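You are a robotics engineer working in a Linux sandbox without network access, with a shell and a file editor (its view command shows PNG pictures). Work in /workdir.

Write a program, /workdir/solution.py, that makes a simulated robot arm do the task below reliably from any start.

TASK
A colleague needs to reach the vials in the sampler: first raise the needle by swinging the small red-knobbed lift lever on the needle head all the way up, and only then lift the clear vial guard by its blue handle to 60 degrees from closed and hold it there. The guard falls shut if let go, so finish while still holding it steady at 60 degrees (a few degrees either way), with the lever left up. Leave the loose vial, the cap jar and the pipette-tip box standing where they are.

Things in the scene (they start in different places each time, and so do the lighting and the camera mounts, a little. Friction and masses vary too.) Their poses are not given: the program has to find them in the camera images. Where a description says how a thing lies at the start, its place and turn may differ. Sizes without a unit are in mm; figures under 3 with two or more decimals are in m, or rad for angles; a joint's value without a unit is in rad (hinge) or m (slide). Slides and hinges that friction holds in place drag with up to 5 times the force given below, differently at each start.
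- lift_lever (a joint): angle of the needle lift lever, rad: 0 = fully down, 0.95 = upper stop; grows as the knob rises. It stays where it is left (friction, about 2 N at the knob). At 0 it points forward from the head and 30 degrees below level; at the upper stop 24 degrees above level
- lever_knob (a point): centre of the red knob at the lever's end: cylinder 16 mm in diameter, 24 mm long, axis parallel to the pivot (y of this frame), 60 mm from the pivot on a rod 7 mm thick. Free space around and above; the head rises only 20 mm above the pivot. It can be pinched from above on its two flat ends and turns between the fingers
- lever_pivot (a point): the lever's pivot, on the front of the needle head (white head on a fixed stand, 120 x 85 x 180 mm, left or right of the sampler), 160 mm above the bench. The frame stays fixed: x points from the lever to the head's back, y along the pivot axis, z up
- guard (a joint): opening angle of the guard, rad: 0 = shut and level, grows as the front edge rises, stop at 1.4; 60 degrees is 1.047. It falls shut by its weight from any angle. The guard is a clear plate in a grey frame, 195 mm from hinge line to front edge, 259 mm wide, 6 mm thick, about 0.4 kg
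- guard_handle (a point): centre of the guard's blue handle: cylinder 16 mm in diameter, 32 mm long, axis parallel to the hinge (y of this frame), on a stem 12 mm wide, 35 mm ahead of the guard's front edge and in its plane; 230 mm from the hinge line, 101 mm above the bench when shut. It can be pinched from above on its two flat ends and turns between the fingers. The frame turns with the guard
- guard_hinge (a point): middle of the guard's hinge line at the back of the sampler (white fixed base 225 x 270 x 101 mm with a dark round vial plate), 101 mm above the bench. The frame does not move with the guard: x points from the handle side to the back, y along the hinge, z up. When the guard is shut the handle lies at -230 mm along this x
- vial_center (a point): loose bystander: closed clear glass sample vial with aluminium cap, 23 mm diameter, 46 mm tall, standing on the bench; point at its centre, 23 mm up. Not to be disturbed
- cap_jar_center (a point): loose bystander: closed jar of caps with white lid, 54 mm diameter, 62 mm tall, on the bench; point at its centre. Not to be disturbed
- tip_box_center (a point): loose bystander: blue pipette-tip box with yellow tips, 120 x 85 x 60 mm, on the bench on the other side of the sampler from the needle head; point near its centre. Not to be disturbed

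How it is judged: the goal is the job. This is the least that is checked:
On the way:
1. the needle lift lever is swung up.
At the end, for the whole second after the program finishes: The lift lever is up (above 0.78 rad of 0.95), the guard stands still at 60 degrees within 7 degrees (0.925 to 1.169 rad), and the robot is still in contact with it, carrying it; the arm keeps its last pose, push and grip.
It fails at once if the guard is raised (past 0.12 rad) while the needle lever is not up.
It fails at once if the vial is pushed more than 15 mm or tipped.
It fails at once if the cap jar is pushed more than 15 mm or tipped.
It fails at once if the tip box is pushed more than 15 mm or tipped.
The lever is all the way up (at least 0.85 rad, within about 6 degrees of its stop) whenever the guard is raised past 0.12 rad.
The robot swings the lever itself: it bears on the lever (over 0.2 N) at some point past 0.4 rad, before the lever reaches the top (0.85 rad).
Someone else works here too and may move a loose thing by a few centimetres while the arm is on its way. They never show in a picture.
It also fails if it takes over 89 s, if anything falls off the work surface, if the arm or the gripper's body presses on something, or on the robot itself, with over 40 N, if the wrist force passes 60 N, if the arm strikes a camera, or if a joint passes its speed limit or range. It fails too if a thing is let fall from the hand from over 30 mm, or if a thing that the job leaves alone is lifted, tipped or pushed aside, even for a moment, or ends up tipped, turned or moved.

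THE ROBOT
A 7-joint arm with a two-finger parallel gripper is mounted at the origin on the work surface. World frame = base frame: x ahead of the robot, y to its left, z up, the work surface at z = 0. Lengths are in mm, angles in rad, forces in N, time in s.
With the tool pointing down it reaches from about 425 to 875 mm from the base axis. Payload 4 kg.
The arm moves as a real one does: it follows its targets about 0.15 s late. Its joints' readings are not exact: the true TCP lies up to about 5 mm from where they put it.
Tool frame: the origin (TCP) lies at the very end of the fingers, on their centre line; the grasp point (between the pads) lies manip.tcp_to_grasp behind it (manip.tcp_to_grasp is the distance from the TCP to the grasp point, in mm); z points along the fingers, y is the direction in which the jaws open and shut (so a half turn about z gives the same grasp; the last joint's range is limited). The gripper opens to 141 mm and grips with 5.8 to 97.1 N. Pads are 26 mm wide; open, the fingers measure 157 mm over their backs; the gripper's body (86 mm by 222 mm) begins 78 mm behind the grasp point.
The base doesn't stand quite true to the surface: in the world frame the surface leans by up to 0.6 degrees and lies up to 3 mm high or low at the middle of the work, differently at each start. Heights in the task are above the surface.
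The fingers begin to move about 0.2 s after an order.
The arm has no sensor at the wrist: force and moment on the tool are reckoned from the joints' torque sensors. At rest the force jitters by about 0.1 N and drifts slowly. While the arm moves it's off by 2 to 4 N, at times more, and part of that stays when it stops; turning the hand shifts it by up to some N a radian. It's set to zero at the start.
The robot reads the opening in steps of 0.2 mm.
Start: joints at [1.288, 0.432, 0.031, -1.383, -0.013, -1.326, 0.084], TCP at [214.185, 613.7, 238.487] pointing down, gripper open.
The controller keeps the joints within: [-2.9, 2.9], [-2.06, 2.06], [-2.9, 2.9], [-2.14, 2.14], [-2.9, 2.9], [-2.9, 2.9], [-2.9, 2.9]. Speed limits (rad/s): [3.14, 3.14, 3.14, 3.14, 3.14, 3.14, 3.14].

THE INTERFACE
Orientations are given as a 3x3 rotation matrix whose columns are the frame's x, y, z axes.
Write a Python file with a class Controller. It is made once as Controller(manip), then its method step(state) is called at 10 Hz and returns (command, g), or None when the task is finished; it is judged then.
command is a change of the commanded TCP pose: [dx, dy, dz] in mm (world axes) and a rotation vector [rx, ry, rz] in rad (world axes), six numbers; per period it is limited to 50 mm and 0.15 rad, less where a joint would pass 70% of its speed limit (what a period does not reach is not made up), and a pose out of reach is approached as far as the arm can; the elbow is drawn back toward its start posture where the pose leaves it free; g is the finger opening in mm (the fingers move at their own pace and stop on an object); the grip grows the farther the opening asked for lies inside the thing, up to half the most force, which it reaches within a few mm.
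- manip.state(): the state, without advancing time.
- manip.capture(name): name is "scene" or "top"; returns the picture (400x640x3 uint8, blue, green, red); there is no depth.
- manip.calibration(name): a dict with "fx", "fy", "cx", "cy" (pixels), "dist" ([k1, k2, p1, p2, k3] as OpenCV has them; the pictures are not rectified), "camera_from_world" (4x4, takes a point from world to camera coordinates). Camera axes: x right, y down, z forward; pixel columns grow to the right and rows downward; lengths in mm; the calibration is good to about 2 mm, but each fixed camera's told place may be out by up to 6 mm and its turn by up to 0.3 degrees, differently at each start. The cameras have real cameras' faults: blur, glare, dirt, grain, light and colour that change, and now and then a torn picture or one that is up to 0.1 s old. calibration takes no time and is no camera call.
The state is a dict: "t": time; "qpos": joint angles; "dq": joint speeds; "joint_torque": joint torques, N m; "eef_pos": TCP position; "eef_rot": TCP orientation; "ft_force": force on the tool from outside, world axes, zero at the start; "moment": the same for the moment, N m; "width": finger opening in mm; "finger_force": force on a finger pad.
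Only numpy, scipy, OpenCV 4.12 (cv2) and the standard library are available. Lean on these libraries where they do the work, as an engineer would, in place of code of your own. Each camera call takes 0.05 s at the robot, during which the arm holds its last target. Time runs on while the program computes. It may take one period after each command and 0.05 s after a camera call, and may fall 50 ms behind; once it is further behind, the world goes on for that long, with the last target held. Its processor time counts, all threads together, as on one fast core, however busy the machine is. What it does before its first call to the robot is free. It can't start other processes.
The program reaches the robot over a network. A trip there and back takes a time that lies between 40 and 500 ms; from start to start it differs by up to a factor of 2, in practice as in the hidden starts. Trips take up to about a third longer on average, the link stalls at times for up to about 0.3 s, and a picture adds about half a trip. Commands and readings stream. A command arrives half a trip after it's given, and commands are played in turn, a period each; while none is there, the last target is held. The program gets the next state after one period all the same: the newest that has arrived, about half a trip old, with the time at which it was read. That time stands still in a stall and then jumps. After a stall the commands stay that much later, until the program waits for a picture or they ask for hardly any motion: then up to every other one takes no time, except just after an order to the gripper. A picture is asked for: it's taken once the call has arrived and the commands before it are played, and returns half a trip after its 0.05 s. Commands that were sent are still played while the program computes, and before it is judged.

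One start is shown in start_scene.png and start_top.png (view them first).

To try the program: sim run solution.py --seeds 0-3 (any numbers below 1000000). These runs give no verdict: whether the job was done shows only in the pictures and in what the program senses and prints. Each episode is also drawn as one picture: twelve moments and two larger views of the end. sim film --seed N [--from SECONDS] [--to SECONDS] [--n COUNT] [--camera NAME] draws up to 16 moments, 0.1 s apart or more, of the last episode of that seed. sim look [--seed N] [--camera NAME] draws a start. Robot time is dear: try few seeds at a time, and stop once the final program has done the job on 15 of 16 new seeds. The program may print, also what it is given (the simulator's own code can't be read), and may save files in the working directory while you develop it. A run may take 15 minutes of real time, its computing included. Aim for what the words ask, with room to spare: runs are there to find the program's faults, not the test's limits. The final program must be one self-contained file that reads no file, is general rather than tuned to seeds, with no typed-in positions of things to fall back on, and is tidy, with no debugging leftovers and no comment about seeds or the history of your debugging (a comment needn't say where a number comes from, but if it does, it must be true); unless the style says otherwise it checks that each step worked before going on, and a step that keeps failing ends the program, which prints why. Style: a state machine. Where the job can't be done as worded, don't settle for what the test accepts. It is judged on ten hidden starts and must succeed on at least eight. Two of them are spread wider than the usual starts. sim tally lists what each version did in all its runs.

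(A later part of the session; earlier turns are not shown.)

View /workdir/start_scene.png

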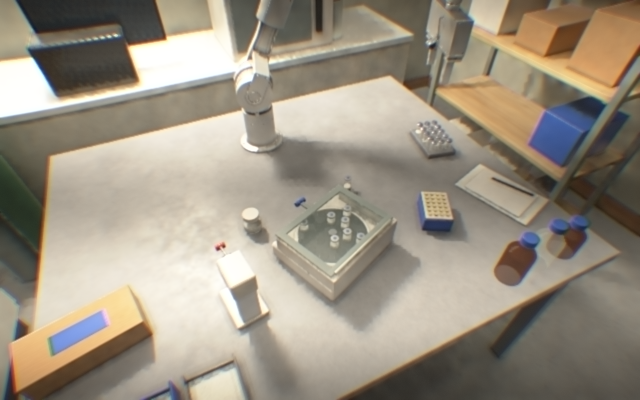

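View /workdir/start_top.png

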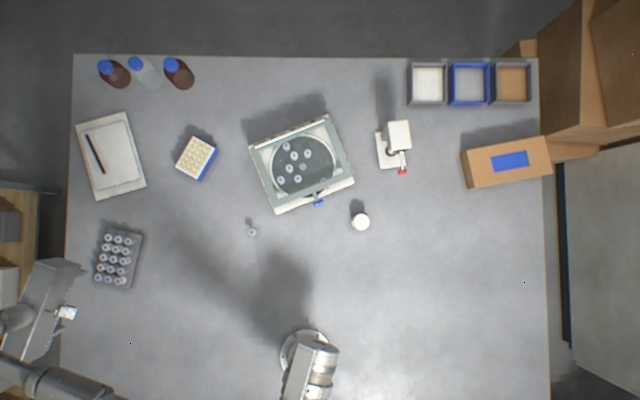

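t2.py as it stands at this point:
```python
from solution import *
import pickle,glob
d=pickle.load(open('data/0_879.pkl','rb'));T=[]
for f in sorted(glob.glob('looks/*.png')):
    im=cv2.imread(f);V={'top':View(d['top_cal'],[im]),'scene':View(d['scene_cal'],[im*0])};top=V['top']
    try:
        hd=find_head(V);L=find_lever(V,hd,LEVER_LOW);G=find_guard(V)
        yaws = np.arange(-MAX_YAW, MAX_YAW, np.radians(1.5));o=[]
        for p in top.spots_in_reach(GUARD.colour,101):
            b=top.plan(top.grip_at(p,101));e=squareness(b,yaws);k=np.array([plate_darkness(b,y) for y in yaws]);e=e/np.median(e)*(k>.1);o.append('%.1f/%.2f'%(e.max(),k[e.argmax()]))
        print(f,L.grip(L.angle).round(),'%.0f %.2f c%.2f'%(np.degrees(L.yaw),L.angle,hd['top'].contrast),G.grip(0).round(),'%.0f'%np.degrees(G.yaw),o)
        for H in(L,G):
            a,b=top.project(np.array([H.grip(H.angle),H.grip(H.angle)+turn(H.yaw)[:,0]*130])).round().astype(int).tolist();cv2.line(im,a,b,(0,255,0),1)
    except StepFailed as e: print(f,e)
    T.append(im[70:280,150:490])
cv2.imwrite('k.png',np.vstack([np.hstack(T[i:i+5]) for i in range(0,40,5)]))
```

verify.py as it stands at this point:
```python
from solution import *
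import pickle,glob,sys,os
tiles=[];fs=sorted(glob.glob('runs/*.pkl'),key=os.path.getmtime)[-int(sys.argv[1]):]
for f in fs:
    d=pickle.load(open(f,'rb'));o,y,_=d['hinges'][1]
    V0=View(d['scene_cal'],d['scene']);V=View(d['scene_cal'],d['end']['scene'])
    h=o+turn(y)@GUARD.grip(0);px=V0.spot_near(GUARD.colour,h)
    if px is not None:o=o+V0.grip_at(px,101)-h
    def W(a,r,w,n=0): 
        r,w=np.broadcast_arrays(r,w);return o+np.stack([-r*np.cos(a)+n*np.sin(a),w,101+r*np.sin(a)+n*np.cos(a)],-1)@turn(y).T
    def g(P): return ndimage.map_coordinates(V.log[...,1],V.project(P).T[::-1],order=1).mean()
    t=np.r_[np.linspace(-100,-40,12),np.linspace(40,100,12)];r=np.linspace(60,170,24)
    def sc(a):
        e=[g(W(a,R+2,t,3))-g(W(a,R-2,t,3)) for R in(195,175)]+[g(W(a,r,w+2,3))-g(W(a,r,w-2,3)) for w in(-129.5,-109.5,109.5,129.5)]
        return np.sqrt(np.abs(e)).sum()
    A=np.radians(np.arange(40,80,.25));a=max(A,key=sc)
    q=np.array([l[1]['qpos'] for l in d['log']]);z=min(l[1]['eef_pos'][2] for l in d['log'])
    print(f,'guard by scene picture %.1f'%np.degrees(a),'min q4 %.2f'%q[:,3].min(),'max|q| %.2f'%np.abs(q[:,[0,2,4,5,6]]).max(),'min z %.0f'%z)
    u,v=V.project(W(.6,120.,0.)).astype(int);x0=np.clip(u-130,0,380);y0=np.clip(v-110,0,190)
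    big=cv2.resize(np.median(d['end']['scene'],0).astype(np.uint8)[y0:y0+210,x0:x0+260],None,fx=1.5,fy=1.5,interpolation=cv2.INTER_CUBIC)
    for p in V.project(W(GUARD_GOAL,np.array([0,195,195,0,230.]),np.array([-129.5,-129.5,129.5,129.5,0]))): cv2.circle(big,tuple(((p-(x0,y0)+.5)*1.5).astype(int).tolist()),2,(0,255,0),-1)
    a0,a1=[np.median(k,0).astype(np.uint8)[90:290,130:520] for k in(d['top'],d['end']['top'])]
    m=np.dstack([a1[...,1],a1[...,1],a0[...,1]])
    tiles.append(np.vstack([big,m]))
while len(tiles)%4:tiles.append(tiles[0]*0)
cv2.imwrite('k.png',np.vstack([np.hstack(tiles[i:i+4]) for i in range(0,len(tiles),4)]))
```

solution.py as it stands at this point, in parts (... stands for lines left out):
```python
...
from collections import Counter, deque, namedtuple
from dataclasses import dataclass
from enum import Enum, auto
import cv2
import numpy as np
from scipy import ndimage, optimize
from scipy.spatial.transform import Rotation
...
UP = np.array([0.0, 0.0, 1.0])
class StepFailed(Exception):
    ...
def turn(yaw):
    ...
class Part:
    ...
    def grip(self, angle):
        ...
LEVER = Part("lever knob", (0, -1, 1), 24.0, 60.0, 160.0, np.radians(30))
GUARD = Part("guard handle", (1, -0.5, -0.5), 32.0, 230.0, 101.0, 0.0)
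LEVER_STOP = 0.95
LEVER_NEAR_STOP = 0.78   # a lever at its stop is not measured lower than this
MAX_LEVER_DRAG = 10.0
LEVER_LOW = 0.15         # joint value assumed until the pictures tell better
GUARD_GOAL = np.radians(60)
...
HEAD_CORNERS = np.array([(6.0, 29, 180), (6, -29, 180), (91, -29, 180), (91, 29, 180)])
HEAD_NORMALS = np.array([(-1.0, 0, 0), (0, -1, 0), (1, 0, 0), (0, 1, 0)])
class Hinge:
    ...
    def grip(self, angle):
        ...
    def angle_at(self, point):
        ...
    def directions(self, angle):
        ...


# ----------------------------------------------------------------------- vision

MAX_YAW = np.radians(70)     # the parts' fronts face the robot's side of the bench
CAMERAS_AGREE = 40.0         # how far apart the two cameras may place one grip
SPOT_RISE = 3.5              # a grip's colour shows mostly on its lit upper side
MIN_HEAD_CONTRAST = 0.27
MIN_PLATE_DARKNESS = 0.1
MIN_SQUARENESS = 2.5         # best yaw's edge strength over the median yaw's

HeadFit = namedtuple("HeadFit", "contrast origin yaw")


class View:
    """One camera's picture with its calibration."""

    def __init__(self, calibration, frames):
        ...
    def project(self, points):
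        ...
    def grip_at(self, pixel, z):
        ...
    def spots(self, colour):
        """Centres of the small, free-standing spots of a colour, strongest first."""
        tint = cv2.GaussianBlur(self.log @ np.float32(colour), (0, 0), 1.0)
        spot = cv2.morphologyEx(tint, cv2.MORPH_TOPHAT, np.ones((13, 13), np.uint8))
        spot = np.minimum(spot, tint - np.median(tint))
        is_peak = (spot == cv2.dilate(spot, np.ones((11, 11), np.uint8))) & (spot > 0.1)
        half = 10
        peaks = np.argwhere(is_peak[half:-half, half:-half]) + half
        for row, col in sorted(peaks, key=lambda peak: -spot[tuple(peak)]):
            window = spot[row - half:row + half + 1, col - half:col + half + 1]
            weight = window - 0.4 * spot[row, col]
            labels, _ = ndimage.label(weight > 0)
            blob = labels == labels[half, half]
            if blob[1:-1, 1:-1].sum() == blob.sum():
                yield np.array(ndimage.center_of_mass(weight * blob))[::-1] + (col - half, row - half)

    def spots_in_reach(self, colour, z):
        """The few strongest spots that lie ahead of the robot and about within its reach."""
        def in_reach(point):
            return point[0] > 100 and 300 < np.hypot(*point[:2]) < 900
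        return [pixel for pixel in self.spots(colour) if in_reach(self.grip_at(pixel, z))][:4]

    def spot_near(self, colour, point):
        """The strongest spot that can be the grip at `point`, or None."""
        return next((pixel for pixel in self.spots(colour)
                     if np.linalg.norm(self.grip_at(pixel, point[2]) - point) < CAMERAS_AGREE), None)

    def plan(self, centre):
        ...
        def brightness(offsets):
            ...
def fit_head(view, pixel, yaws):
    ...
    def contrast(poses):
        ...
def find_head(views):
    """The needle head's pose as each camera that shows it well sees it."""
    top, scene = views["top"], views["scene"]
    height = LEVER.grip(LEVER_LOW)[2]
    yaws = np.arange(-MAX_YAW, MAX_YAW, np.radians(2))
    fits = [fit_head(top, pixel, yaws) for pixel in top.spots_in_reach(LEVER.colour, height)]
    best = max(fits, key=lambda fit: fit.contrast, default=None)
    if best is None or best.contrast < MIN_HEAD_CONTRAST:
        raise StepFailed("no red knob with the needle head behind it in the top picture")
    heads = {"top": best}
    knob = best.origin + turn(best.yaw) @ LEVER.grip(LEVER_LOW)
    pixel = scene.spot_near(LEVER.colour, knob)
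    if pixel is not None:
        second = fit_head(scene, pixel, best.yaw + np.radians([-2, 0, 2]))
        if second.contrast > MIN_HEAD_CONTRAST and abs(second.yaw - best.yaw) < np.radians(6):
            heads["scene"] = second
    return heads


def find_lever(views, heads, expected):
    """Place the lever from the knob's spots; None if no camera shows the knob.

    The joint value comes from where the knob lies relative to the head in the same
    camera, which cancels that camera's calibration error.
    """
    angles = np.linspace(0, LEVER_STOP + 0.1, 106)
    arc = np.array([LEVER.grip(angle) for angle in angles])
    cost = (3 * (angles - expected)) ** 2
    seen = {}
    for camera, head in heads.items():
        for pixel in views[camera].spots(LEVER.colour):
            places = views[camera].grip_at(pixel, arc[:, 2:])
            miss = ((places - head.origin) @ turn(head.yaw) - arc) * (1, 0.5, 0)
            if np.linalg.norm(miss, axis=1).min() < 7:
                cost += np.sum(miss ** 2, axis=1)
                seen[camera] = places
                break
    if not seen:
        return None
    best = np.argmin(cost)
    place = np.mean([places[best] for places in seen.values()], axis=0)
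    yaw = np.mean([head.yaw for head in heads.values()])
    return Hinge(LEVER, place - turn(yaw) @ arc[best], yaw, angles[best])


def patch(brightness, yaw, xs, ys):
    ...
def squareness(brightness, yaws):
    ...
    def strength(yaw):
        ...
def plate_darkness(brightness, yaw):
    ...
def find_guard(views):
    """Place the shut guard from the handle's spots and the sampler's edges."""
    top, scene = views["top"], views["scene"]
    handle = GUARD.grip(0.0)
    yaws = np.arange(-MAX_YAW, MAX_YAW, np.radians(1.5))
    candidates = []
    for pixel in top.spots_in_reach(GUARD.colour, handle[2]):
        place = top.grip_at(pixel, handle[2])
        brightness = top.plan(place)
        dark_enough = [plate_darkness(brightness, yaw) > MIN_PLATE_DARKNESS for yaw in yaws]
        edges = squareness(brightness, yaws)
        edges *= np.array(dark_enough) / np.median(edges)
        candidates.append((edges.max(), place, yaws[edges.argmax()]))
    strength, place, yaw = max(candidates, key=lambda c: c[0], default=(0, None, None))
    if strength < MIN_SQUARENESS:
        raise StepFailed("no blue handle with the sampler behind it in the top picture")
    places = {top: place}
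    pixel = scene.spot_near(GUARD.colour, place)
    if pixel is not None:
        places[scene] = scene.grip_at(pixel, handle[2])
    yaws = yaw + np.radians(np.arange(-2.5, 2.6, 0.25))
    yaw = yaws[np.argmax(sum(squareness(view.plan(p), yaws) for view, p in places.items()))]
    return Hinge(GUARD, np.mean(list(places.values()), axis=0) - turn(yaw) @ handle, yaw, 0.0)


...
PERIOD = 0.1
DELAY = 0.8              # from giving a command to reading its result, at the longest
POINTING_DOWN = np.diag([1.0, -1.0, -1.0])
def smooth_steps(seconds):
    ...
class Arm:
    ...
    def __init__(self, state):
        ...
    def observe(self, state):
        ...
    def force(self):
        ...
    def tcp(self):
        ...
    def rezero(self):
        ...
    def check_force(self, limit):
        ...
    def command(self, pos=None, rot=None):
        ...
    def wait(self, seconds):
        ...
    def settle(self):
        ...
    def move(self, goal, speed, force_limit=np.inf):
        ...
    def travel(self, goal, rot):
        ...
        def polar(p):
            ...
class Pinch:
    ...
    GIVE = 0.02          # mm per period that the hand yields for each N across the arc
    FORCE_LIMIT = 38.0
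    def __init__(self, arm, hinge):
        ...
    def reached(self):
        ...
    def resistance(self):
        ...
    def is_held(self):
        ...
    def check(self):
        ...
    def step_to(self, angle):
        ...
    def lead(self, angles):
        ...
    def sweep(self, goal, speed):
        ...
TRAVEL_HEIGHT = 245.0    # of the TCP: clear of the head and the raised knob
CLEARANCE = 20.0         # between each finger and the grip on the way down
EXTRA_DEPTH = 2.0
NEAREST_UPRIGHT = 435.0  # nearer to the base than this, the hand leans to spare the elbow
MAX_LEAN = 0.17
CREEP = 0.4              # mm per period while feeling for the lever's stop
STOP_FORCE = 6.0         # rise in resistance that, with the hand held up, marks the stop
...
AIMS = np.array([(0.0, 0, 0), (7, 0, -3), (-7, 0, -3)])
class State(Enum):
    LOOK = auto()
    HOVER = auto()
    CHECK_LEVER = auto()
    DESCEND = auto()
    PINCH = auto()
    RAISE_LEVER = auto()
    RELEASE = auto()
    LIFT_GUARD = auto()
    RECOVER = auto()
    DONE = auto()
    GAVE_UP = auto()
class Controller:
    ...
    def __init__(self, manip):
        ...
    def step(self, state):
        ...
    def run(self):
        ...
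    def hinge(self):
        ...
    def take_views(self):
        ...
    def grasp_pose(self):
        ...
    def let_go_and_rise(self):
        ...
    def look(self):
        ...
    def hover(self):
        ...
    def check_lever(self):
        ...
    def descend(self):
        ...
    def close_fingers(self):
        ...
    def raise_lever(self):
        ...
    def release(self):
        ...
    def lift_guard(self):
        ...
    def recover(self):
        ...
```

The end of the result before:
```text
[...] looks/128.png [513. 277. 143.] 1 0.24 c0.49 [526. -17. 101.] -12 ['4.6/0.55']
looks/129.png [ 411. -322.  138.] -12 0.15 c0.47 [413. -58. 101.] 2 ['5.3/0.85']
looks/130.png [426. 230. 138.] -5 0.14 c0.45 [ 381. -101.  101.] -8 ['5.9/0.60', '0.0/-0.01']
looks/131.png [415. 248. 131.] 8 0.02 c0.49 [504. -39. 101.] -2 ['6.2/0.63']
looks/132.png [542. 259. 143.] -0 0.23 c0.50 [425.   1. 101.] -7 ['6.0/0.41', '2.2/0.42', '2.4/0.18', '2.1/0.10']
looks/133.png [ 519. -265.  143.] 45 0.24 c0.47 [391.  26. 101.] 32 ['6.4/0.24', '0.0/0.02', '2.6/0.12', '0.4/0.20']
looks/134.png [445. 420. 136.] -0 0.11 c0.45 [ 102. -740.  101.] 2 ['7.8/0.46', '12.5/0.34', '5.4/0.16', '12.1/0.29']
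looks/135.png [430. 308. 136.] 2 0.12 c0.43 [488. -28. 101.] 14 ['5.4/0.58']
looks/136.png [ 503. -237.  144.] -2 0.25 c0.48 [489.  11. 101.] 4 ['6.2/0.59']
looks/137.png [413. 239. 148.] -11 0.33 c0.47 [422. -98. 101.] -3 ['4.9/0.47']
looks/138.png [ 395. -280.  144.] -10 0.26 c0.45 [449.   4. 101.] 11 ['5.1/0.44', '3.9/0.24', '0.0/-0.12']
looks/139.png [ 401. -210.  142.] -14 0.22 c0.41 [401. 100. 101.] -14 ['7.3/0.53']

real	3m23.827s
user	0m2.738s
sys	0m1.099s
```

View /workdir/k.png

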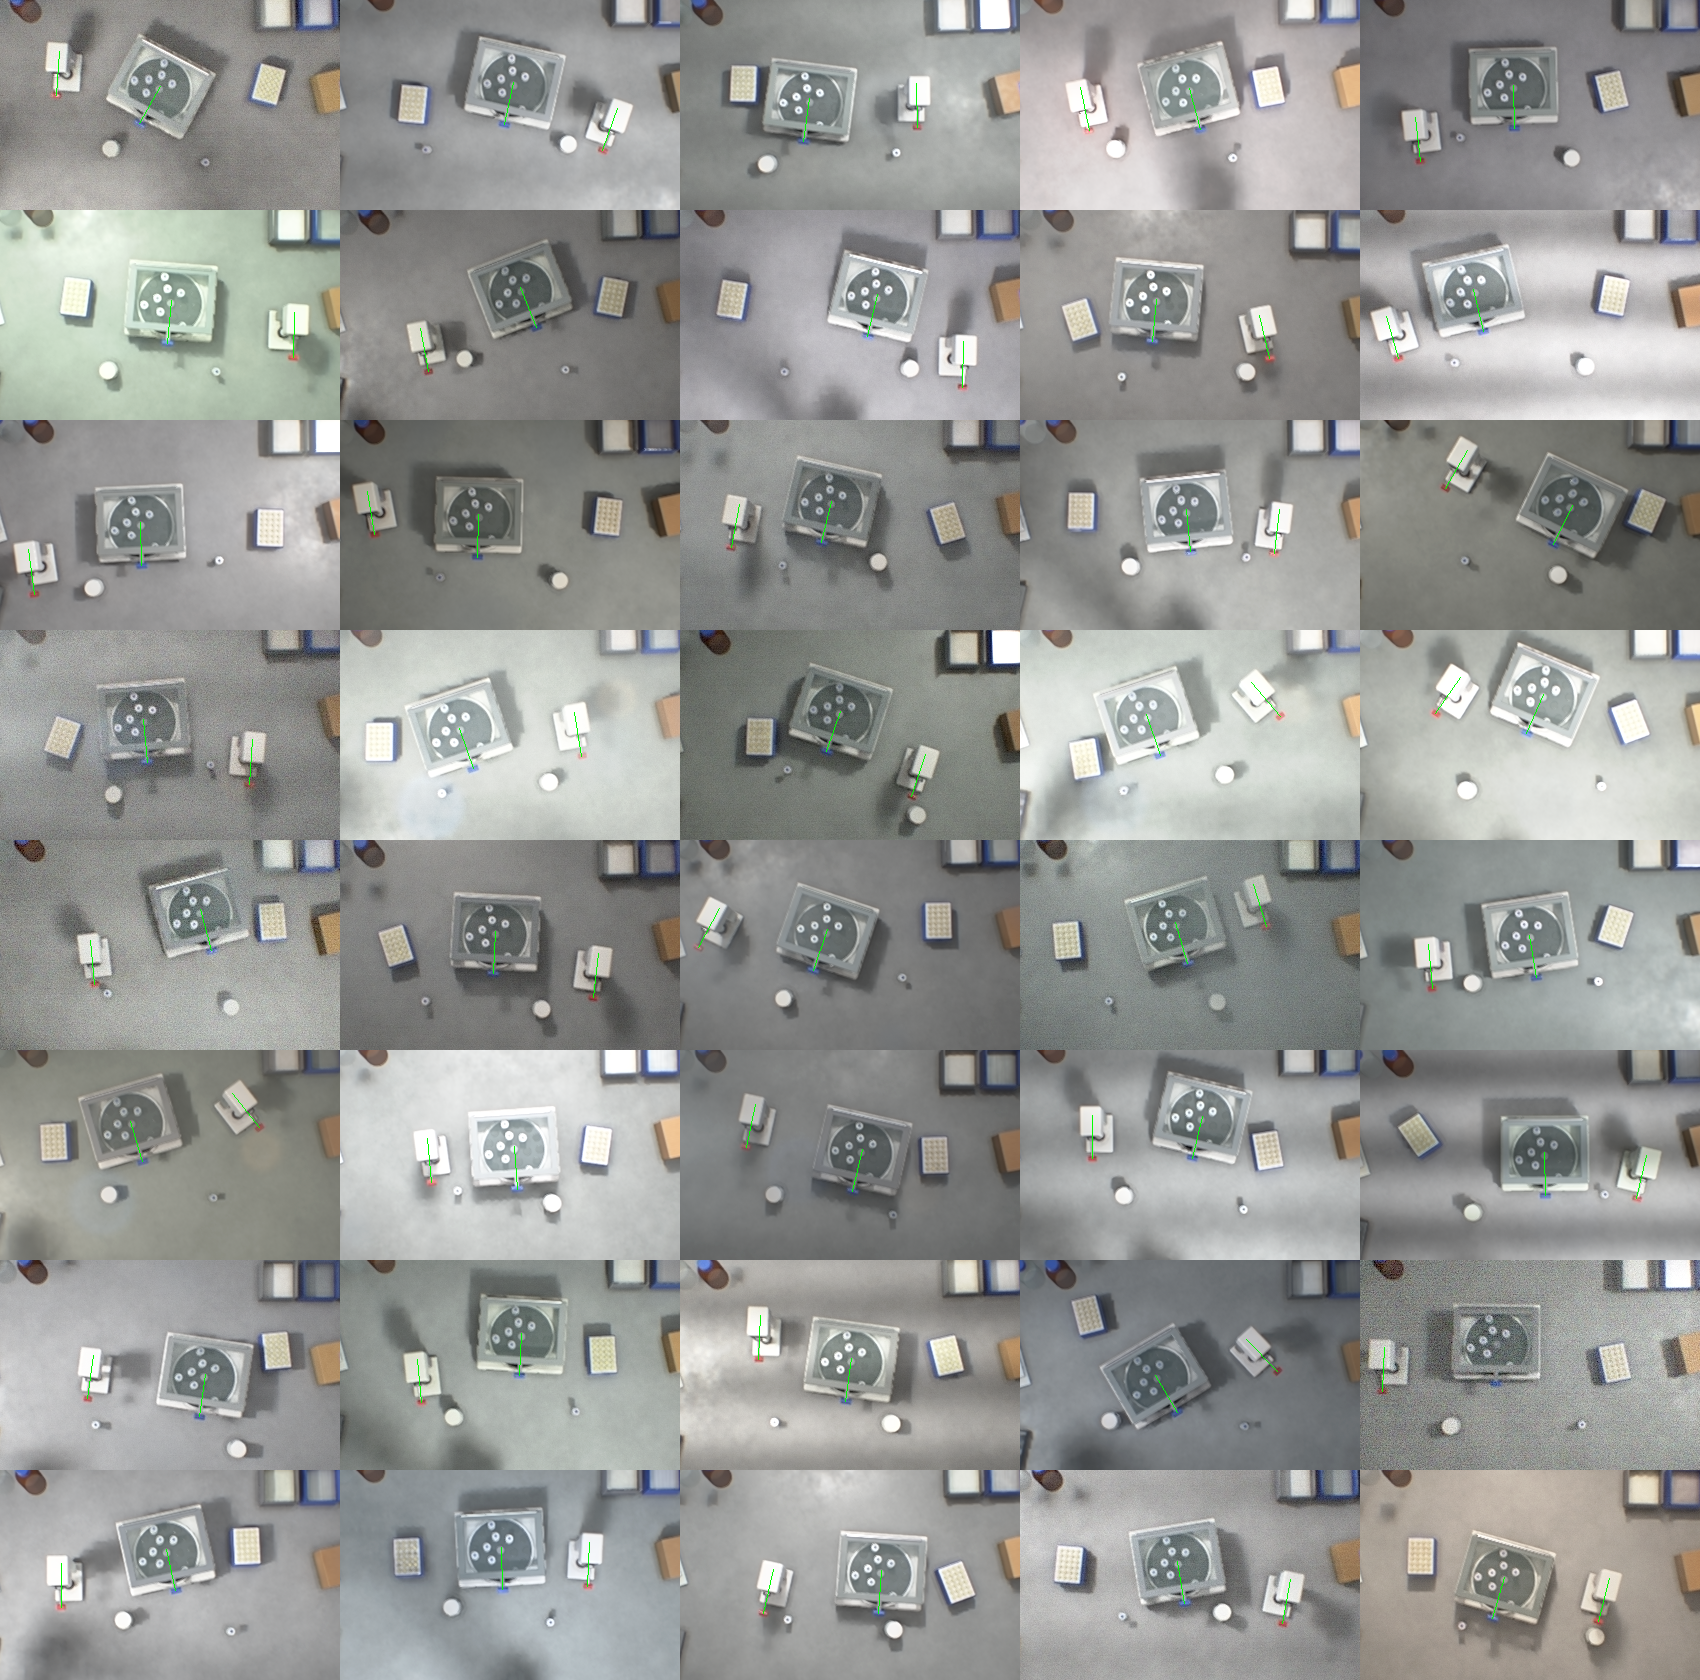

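```bash
cd /workdir; python3 - <<'E'
s=open('solution.py').read()
def rep(a,b):
    global s
    assert a in s,a
    s=s.replace(a,b)
rep('HeadFit = namedtuple','Spot = namedtuple("Spot", "pixel strength")\nHeadFit = namedtuple')
rep('"""Centres of the small, free-standing','"""The small, free-standing')
rep('''        spot = cv2.morphologyEx(tint, cv2.MORPH_TOPHAT, np.ones((13, 13), np.uint8))
        spot = np.minimum(spot, tint - np.median(tint))
        is_peak = (spot == cv2.dilate(spot, np.ones((11, 11), np.uint8))) & (spot > 0.1)
''','''        excess = cv2.morphologyEx(tint, cv2.MORPH_TOPHAT, np.ones((13, 13), np.uint8))
        excess = np.minimum(excess, tint - np.median(tint))
        is_peak = (excess == cv2.dilate(excess, np.ones((11, 11), np.uint8))) & (excess > 0.1)
''')
rep("-spot[tuple(peak)]","-excess[tuple(peak)]");rep("window = spot[","window = excess[");rep("0.4 * spot[","0.4 * excess[")
rep('''                yield np.array(ndimage.center_of_mass(weight * blob))[::-1] + (col - half, row - half)
''','''                centre = np.array(ndimage.center_of_mass(weight * blob))[::-1]
                yield Spot(centre + (col - half, row - half), excess[row, col])
''')
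rep("[pixel for pixel in self.spots(colour) if in_reach(self.grip_at(pixel, z))][:4]","[spot for spot in self.spots(colour) if in_reach(self.grip_at(spot.pixel, z))][:4]")
rep('"""The strongest spot that can','"""The pixel of the strongest spot that can')
rep("next((pixel for pixel in self.spots","next((pixel for pixel, _ in self.spots")
rep("for pixel in views[camera].spots(","for pixel, _ in views[camera].spots(")
rep('''    fits = [fit_head(top, pixel, yaws) for pixel in top.spots_in_reach(LEVER.colour, height)]
    best = max(fits, key=lambda fit: fit.contrast, default=None)
''','''    fits = [(strength, fit_head(top, pixel, yaws))
            for pixel, strength in top.spots_in_reach(LEVER.colour, height)]
    _, best = max(fits, key=lambda f: f[0] * f[1].contrast, default=(0, None))
''')
a=s.index("    for pixel in top.spots_in_reach(GUARD");b=s.index('        raise StepFailed("no blue')
s=s[:a]+'''    for pixel, strength in top.spots_in_reach(GUARD.colour, handle[2]):
        place = top.grip_at(pixel, handle[2])
        brightness = top.plan(place)
        edges = squareness(brightness, yaws)
        darkness = np.array([plate_darkness(brightness, yaw) for yaw in yaws])
        likeness = np.minimum(edges / np.median(edges), 6) * np.clip(darkness + 0.25, 0, 0.6)
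        candidates.append((strength ** 2 * likeness.max(), likeness.max(), place,
                           yaws[np.argmax(edges * likeness)]))
    _, likeness, place, yaw = max(candidates, key=lambda c: c[0], default=(0, 0, None, None))
    if likeness < MIN_SAMPLER_LIKENESS:
'''+s[b:]
rep("MIN_HEAD_CONTRAST = 0.27\nMIN_PLATE_DARKNESS = 0.1\nMIN_SQUARENESS = 2.5         # best yaw's edge strength over the median yaw's\n","MIN_HEAD_CONTRAST = 0.22\nMIN_SAMPLER_LIKENESS = 0.9\n")
open('solution.py','w').write(s)
E
cat > t2.py <<'E'
import pickle,glob
src=open('solution.py').read().replace("    _, likeness, place, yaw = max","    global CC;CC=['%.2f/%.1f'%c[:2] for c in candidates]\n    _, likeness, place, yaw = max").replace("    _, best = max(fits","    global DD;DD=['%.2f'%(a*b.contrast) for a,b in fits]\n    _, best = max(fits")
exec(src)
d0=pickle.load(open('data/0_879.pkl','rb'))
for f in sorted(glob.glob('looks/*.png')+glob.glob('data/*')):
    if f[0]=='l':im=cv2.imread(f);V={'top':View(d0['top_cal'],[im]),'scene':View(d0['scene_cal'],[im*0])}
    else:d=pickle.load(open(f,'rb'));V={c:View(d[c+'_cal'],d[c][:3]) for c in('top','scene')}
    hd=find_head(V);L=find_lever(V,hd,LEVER_LOW);G=find_guard(V)
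    print(f[5:10],L.grip(L.angle).round(),'%.0f %.2f'%(np.degrees(L.yaw),L.angle),DD,G.grip(0).round(),'%.0f'%np.degrees(G.yaw),CC)
E
OMP_NUM_THREADS=1 python3 t2.py
```

```text
0_879 [ 578. -261.  143.] 12 0.24 ['0.27'] [437. -25. 101.] 25 ['0.66/3.6']
1_880 [ 448. -383.  135.] -4 0.10 ['0.28'] [461. -47. 101.] 10 ['0.82/3.6']
2_877 [ 475. -279.  138.] -10 0.14 ['0.25', '0.04', '0.03', '0.03'] [468.  -1. 101.] -5 ['0.82/3.6']
3_878 [ 433. -257.  133.] 12 0.06 ['0.25', '0.02', '0.02', '0.02'] [422.  50. 101.] -6 ['0.29/3.6', '0.01/1.1', '0.01/1.1']
4_252 [ 478. -291.  144.] -5 0.25 ['0.22'] [458.  18. 101.] -4 ['0.58/3.6']
5_257 [320. 323. 134.] 12 0.08 ['0.17'] [514. 100. 101.] 22 ['0.57/3.0']
6_258 [553. 347. 132.] -11 0.04 ['0.23', '0.02'] [488.  26. 101.] -9 ['0.62/3.6', '0.01/0.9', '0.01/0.7']
7_258 [ 583. -243.  134.] 26 0.07 ['0.28'] [478. 115. 101.] 8 ['0.69/3.2']
/100. [551. 325. 148.] -2 0.32 ['0.23', '0.04', '0.04', '0.03'] [476.  80. 101.] -27 ['0.64/3.6', '0.19/3.5', '0.06/2.3']
/101. [ 405. -281.  140.] -19 0.19 ['0.22', '0.02'] [475.   6. 101.] -12 ['0.91/3.6', '0.01/0.8', '0.02/1.5', '0.01/0.7']
/102. [ 471. -208.  132.] 1 0.03 ['0.18'] [422. 127. 101.] -6 ['0.41/2.0', '0.01/0.8']
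/103. [450. 287. 130.] 14 0.00 ['0.11', '0.03'] [460. -43. 101.] 16 ['0.70/3.6', '0.02/1.2', '0.01/1.1']
/104. [360. 307. 138.] 9 0.14 ['0.29'] [463.  36. 101.] 2 ['0.74/3.6']
/105. [ 416. -366.  148.] -2 0.32 ['0.26'] [449.  -4. 101.] -4 ['0.57/3.0']
/106. [360. 226. 135.] 12 0.10 ['0.25', '0.03'] [499. -90. 101.] 22 ['0.78/3.6', '0.08/1.4', '0.03/0.9', '0.03/1.0']
/107. [ 330. -336.  144.] -2 0.26 ['0.22'] [472. -65. 101.] -13 ['0.48/3.5', '0.02/1.8', '0.02/1.7', '0.01/1.1']
/108. [ 408. -241.  151.] 13 0.38 ['0.26'] [452. 102. 101.] -4 ['0.49/3.5']
/109. [395. 372. 135.] 18 0.10 ['0.25'] [482. 130. 101.] 14 ['0.63/3.3', '0.02/1.1', '0.01/0.9', '0.02/1.5']
/110. [322. 376. 148.] 11 0.33 ['0.28'] [410.  72. 101.] 4 ['0.91/3.6']
/111. [494. 386. 138.] 13 0.15 ['0.28', '0.03'] [436.  87. 101.] -0 ['0.76/3.6', '0.03/2.1', '0.03/2.0', '0.01/0.9']
/112. [458. 337. 140.] -9 0.19 ['0.21'] [479.  74. 101.] -12 ['0.61/3.2']
/113. [ 454. -257.  133.] -6 0.05 ['0.20'] [454. -14. 101.] 7 ['0.44/3.4']
/114. [634. 243. 148.] -29 0.33 ['0.28'] [479. -81. 101.] -25 ['0.99/3.6', '0.01/0.4', '0.01/0.5', '0.03/1.6']
/115. [ 392. -242.  144.] -4 0.26 ['0.17'] [451.  57. 101.] 6 ['0.40/2.9']
/116. [ 474. -220.  146.] 11 0.28 ['0.08'] [430. 100. 101.] 20 ['0.41/3.1', '0.02/1.1', '0.01/0.7', '0.01/0.6']
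/117. [ 356. -193.  139.] -17 0.17 ['0.24', '0.05', '0.03', '0.03'] [482.  59. 101.] -17 ['0.97/3.6', '0.03/2.5']
/118. [ 592. -271.  147.] 41 0.31 ['0.13'] [471.  80. 101.] 20 ['0.53/3.6']
/119. [589. 271. 134.] -31 0.08 ['0.23', '0.03'] [540.   0. 101.] -22 ['0.68/3.6']
/120. [411. 209. 133.] 8 0.06 ['0.26', '0.04', '0.04', '0.03'] [ 520. -136.  101.] 16 ['0.63/3.6', '0.01/0.7']
/121. [ 383. -254.  138.] -7 0.15 ['0.30'] [447.  39. 101.] -2 ['0.70/3.6']
/122. [514. 434. 143.] -25 0.23 ['0.11'] [455.  99. 101.] -18 ['0.44/2.5']
/123. [ 593. -233.  132.] 18 0.04 ['0.13'] [478.  -5. 101.] 18 ['0.50/3.2']
/124. [397. 275. 135.] 7 0.10 ['0.28'] [436. -30. 101.] 10 ['0.59/3.0']
/125. [ 619. -272.  133.] 38 0.06 ['0.18'] [513.  73. 101.] 18 ['0.53/2.9', '0.01/0.8']
/126. [445. 217. 146.] 8 0.29 ['0.15'] [432. -33. 101.] 5 ['0.40/2.4']
/127. [548. 296. 146.] -10 0.29 ['0.16'] [425. -20. 101.] -12 ['0.45/2.8']
/128. [513. 277. 143.] 1 0.24 ['0.27'] [526. -17. 101.] -12 ['0.58/2.8']
/129. [ 411. -322.  138.] -12 0.15 ['0.19', '0.08'] [413. -58. 101.] 2 ['0.53/3.2']
/130. [426. 230. 138.] -5 0.14 ['0.24'] [ 381. -101.  101.] -8 ['0.63/3.5', '0.01/0.4']
/131. [415. 248. 131.] 8 0.02 ['0.25', '0.02'] [504. -39. 101.] -2 ['0.68/3.6']
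/132. [542. 259. 143.] -0 0.23 ['0.26', '0.10'] [425.   1. 101.] -7 ['0.73/3.6', '0.03/1.3', '0.02/1.0', '0.01/0.7']
/133. [ 519. -265.  143.] 45 0.24 ['0.25', '0.08', '0.04', '0.03'] [391.  26. 101.] 32 ['0.68/2.9', '0.01/0.8', '0.01/1.0', '0.01/1.0']
/134. [445. 420. 136.] -0 0.11 ['0.23', '0.08', '0.06', '0.05'] [476.  93. 101.] 1 ['0.87/3.6', '0.24/3.6', '0.11/2.2', '0.07/3.3']
/135. [430. 308. 136.] 2 0.12 ['0.22'] [488. -28. 101.] 14 ['0.79/3.2']
/136. [ 503. -237.  144.] -2 0.25 ['0.25'] [489.  11. 101.] 4 ['0.75/3.6']
/137. [413. 239. 148.] -11 0.33 ['0.19'] [422. -98. 101.] -3 ['0.55/3.0']
/138. [ 395. -280.  144.] -10 0.26 ['0.28', '0.04', '0.04', '0.03'] [449.   4. 101.] 11 ['0.82/3.1', '0.04/2.0', '0.01/0.6']
/139. [ 401. -210.  142.] -14 0.22 ['0.22'] [401. 100. 101.] -14 ['0.59/3.6']
```

```bash
cd /workdir; cat solution.py devtail.py > dev.py
(cat dev.py; echo "AIMS[0]=(11,8,4); NEAREST_UPRIGHT=600.") > devA.py
(cat dev.py; echo "AIMS[0]=(-11,-8,4)") > devB.py
(cat dev.py; cat <<'E'
_gp=Controller.grasp_pose
def gp(s):
    p,r=_gp(s)
    return (p-35*turn(s.hinge.yaw)[:,0] if s.part is LEVER and not s.failures else p),r
Controller.grasp_pose=gp
E
) > devC.py
sim run dev.py --seeds 130; sim run devA.py --seeds 133; sim run devB.py --seeds 122; sim run devC.py --seeds 119; python3 verify.py 4
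```

View /workdir/k.png

```text
seed 130: ran (44.18 s, 0.43 s of it while the program computed)
  peaks (forces smoothed over 0.04 s; joint_speed as a share of its limit): {'wrist_N': 22.48, 'joint_speed': 0.24}
  printed:
    0.0 LOOK 
      lever seen 0.15 {'top': 0.15, 'scene': 0.15}
    1.7 HOVER [453. 208. 138.] yaw -6
    12.5 RAISE_LEVER reached 0.159 cmd 0.152 res 1.5 w 23.8 F [-0.3  2.5 -1.7] off [0.4 0.5]
    18.7 RELEASE reached 1.015 cmd 1.107 res 16.6 w 23.8 F [ -5.8   1.2 -16. ] off [-3.   0.3]
    21.6 HOVER [ 405. -126.  101.] yaw -8
      lever seen 0.98 {'top': 0.93, 'scene': 1.01}
    33.6 LIFT_GUARD reached -0.000 cmd 0.001 res 2.6 w 31.6 F [ 0.8 -5.  -2.6] off [-0.4 -1.5]
    Lever up; holding the guard at 60 degrees.
    41.1 DONE reached 1.052 cmd 1.047 res 5.6 w 31.8 F [-10.8   1.5   7.6] off [-2.3 -2. ]
    saved 509_202
seed 130 drawn, picture: /workdir/pics/film_18_130.png
1 run
seed 133: ran (45.98 s, 0.55 s of it while the program computed)
  peaks (forces smoothed over 0.04 s; joint_speed as a share of its limit): {'wrist_N': 27.78, 'joint_speed': 0.3}
  printed:
    0.0 LOOK 
      lever seen 0.21 {'top': 0.21, 'scene': 0.21}
    2.2 HOVER [ 549. -261.  141.] yaw 42
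    14.6 RAISE_LEVER reached 0.263 cmd 0.212 res 1.8 w 23.4 F [-0.1 -7.3 -1.9] off [ 0.2 -8.5]
    19.6 RELEASE reached 0.948 cmd 1.040 res 19.1 w 23.4 F [ -4.3  -6.3 -19.5] off [-0.1 -8.4]
    21.9 HOVER [432.  35. 101.] yaw 30
      lever seen 0.92 {'top': 0.9, 'scene': 0.94}
    34.9 LIFT_GUARD reached 0.003 cmd 0.001 res 2.4 w 31.6 F [ 0.3 -5.5 -2.4] off [ 0.3 -5.6]
    Lever up; holding the guard at 60 degrees.
    42.3 DONE reached 1.051 cmd 1.047 res 4.6 w 31.6 F [-7.5  4.   3.8] off [ 2.9 -4.4]
    saved 592_-223
seed 133 drawn, picture: /workdir/pics/film_19_133.png
1 run
seed 122: ran (52.23 s, 0.17 s of it while the program computed)
  peaks (forces smoothed over 0.04 s; joint_speed as a share of its limit): {'wrist_N': 22.76, 'joint_speed': 0.2}
  printed:
    0.0 LOOK 
      lever seen 0.18 {'top': 0.23, 'scene': 0.18}
    2.5 HOVER [535. 426. 140.] yaw -28
    14.9 RAISE_LEVER reached 0.272 cmd 0.182 res 2.8 w 23.6 F [ 3.8 10.5 -1.6] off [-0.3 14.8]
    22.0 RELEASE reached 1.009 cmd 1.173 res 15.9 w 23.6 F [ -6.1   3.7 -15.3] off [-1.7 15.1]
    24.6 HOVER [459.  95. 101.] yaw -21
      lever seen 0.97 {'top': 0.89, 'scene': 0.99}
    38.1 LIFT_GUARD reached -0.001 cmd 0.001 res -1.6 w 31.2 F [-1.  11.7  1.6] off [-1.5 13.3]
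    Lever up; holding the guard at 60 degrees.
    48.2 DONE reached 1.053 cmd 1.058 res 1.1 w 31.2 F [-4.5  0.2  5.8] off [-5.9 14.4]
    saved 585_399
seed 122 drawn, picture: /workdir/pics/film_20_122.png
1 run
seed 119: ran (68.93 s, 0.16 s of it while the program computed)
  peaks (forces smoothed over 0.04 s; joint_speed as a share of its limit): {'wrist_N': 21.11, 'joint_speed': 0.25}
  printed:
    0.0 LOOK 
      lever seen 0.06 {'top': 0.07, 'scene': 0.06}
    2.1 HOVER [604. 268. 133.] yaw -32
    PINCH failed: the lever knob is not between the fingers
    13.9 RECOVER reached 0.079 cmd 0.060 res -0.3 w 21.9 F [-0.6  1.4  0.1] off [0.6 0.7]
    21.9 LOOK 
      lever seen 0.06 {'top': 0.07, 'scene': 0.06}
    24.1 HOVER [604. 268. 133.] yaw -32
    35.7 RAISE_LEVER reached 0.088 cmd 0.062 res -2.0 w 23.8 F [-0.4  4.5  2.1] off [0.4 3.6]
    41.9 RELEASE reached 1.008 cmd 1.080 res 16.2 w 23.8 F [ -5.7   1.7 -15.6] off [-3.4  3.4]
    44.8 HOVER [549.   2. 101.] yaw -24
      lever seen 0.97 {'top': 0.92, 'scene': 0.99}
    58.0 LIFT_GUARD reached -0.000 cmd 0.001 res -1.1 w 31.8 F [0.5 4.2 1.1] off [-0.2  2. ]
    Lever up; holding the guard at 60 degrees.
    65.3 DONE reached 1.051 cmd 1.047 res 2.8 w 31.8 F [-2.7 -4.8 -1.1] off [-0.7  1.2]
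    saved 650_240
seed 119 drawn, picture: /workdir/pics/film_21_119.png
1 run
runs/509_202.pkl guard by scene picture 60.3 min q4 -2.07 max|q| 1.40 min z 87
runs/592_-223.pkl guard by scene picture 60.3 min q4 -1.96 max|q| 1.55 min z 91
runs/585_399.pkl guard by scene picture 53.8 min q4 -2.03 max|q| 1.39 min z 91
runs/650_240.pkl guard by scene picture 60.0 min q4 -1.82 max|q| 1.44 min z 87
```

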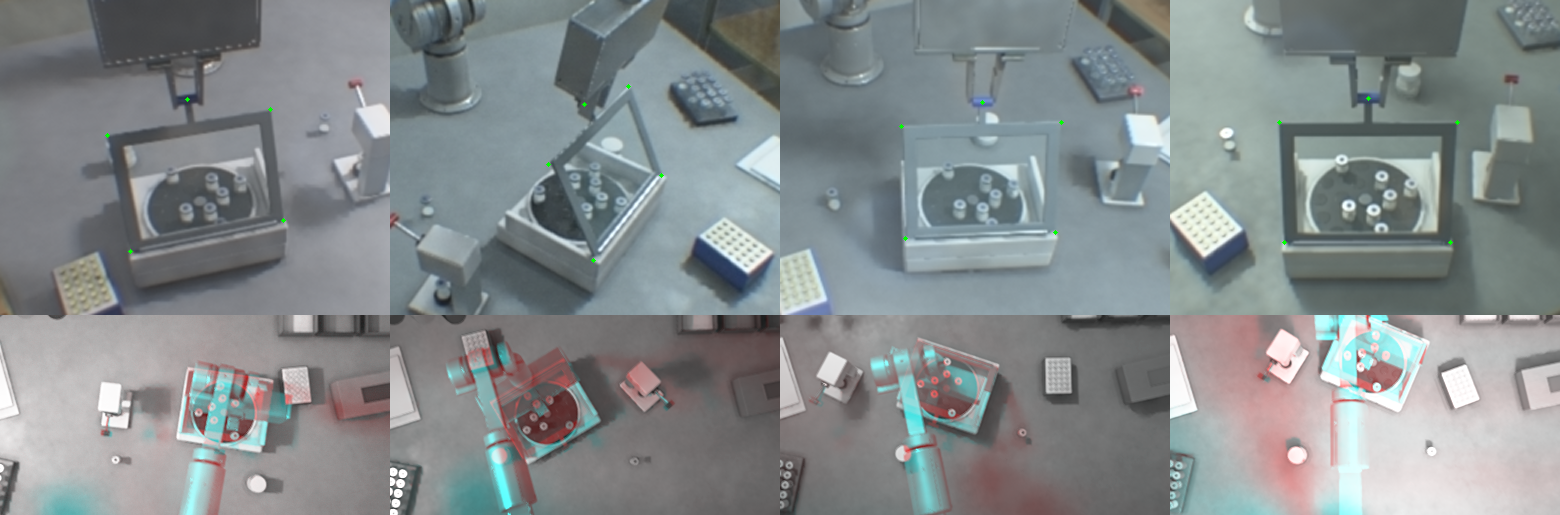

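```bash
cd /workdir; cat > verify2.py <<'E'
from solution import *
import pickle,glob,sys,os
tiles=[];fs=sorted(glob.glob('runs/*.pkl'),key=os.path.getmtime)[-int(sys.argv[1]):]
for f in fs:
    d=pickle.load(open(f,'rb'));o,y,_=d['hinges'][1]
    V0=View(d['top_cal'],d['top']);h=o+turn(y)@GUARD.grip(0);o=o+V0.grip_at(V0.spot_near(GUARD.colour,h),101)-h
    im=np.median(d['end']['top'],0).astype(np.uint8)
    def W(a,r,w): return o+turn(y)@np.array([-r*np.cos(a),w,101+r*np.sin(a)])
    u,v=V0.project(W(GUARD_GOAL,150,0)).astype(int);x0,y0=u-80,v-45;k=5
    big=cv2.resize(im[y0:y0+90,x0:x0+160],None,fx=k,fy=k,interpolation=cv2.INTER_CUBIC)
    for a in(53,60,67):
      for w in(-129.5,129.5):
        cv2.circle(big,tuple(((V0.project(W(np.radians(a),195,w))-(x0,y0)+.5)*k).astype(int).tolist()),3,(0,255,0) if a==60 else (0,0,255),-1)
    cv2.putText(big,f[5:-4],(5,20),0,.7,(0,255,255),2);tiles.append(big)
n=2 if len(tiles)<=8 else 3
while len(tiles)%n:tiles.append(tiles[0]*0)
cv2.imwrite('h.png',np.vstack([np.hstack(tiles[i:i+n]) for i in range(0,len(tiles),n)]))
E
python3 verify2.py 8
```

View /workdir/h.png

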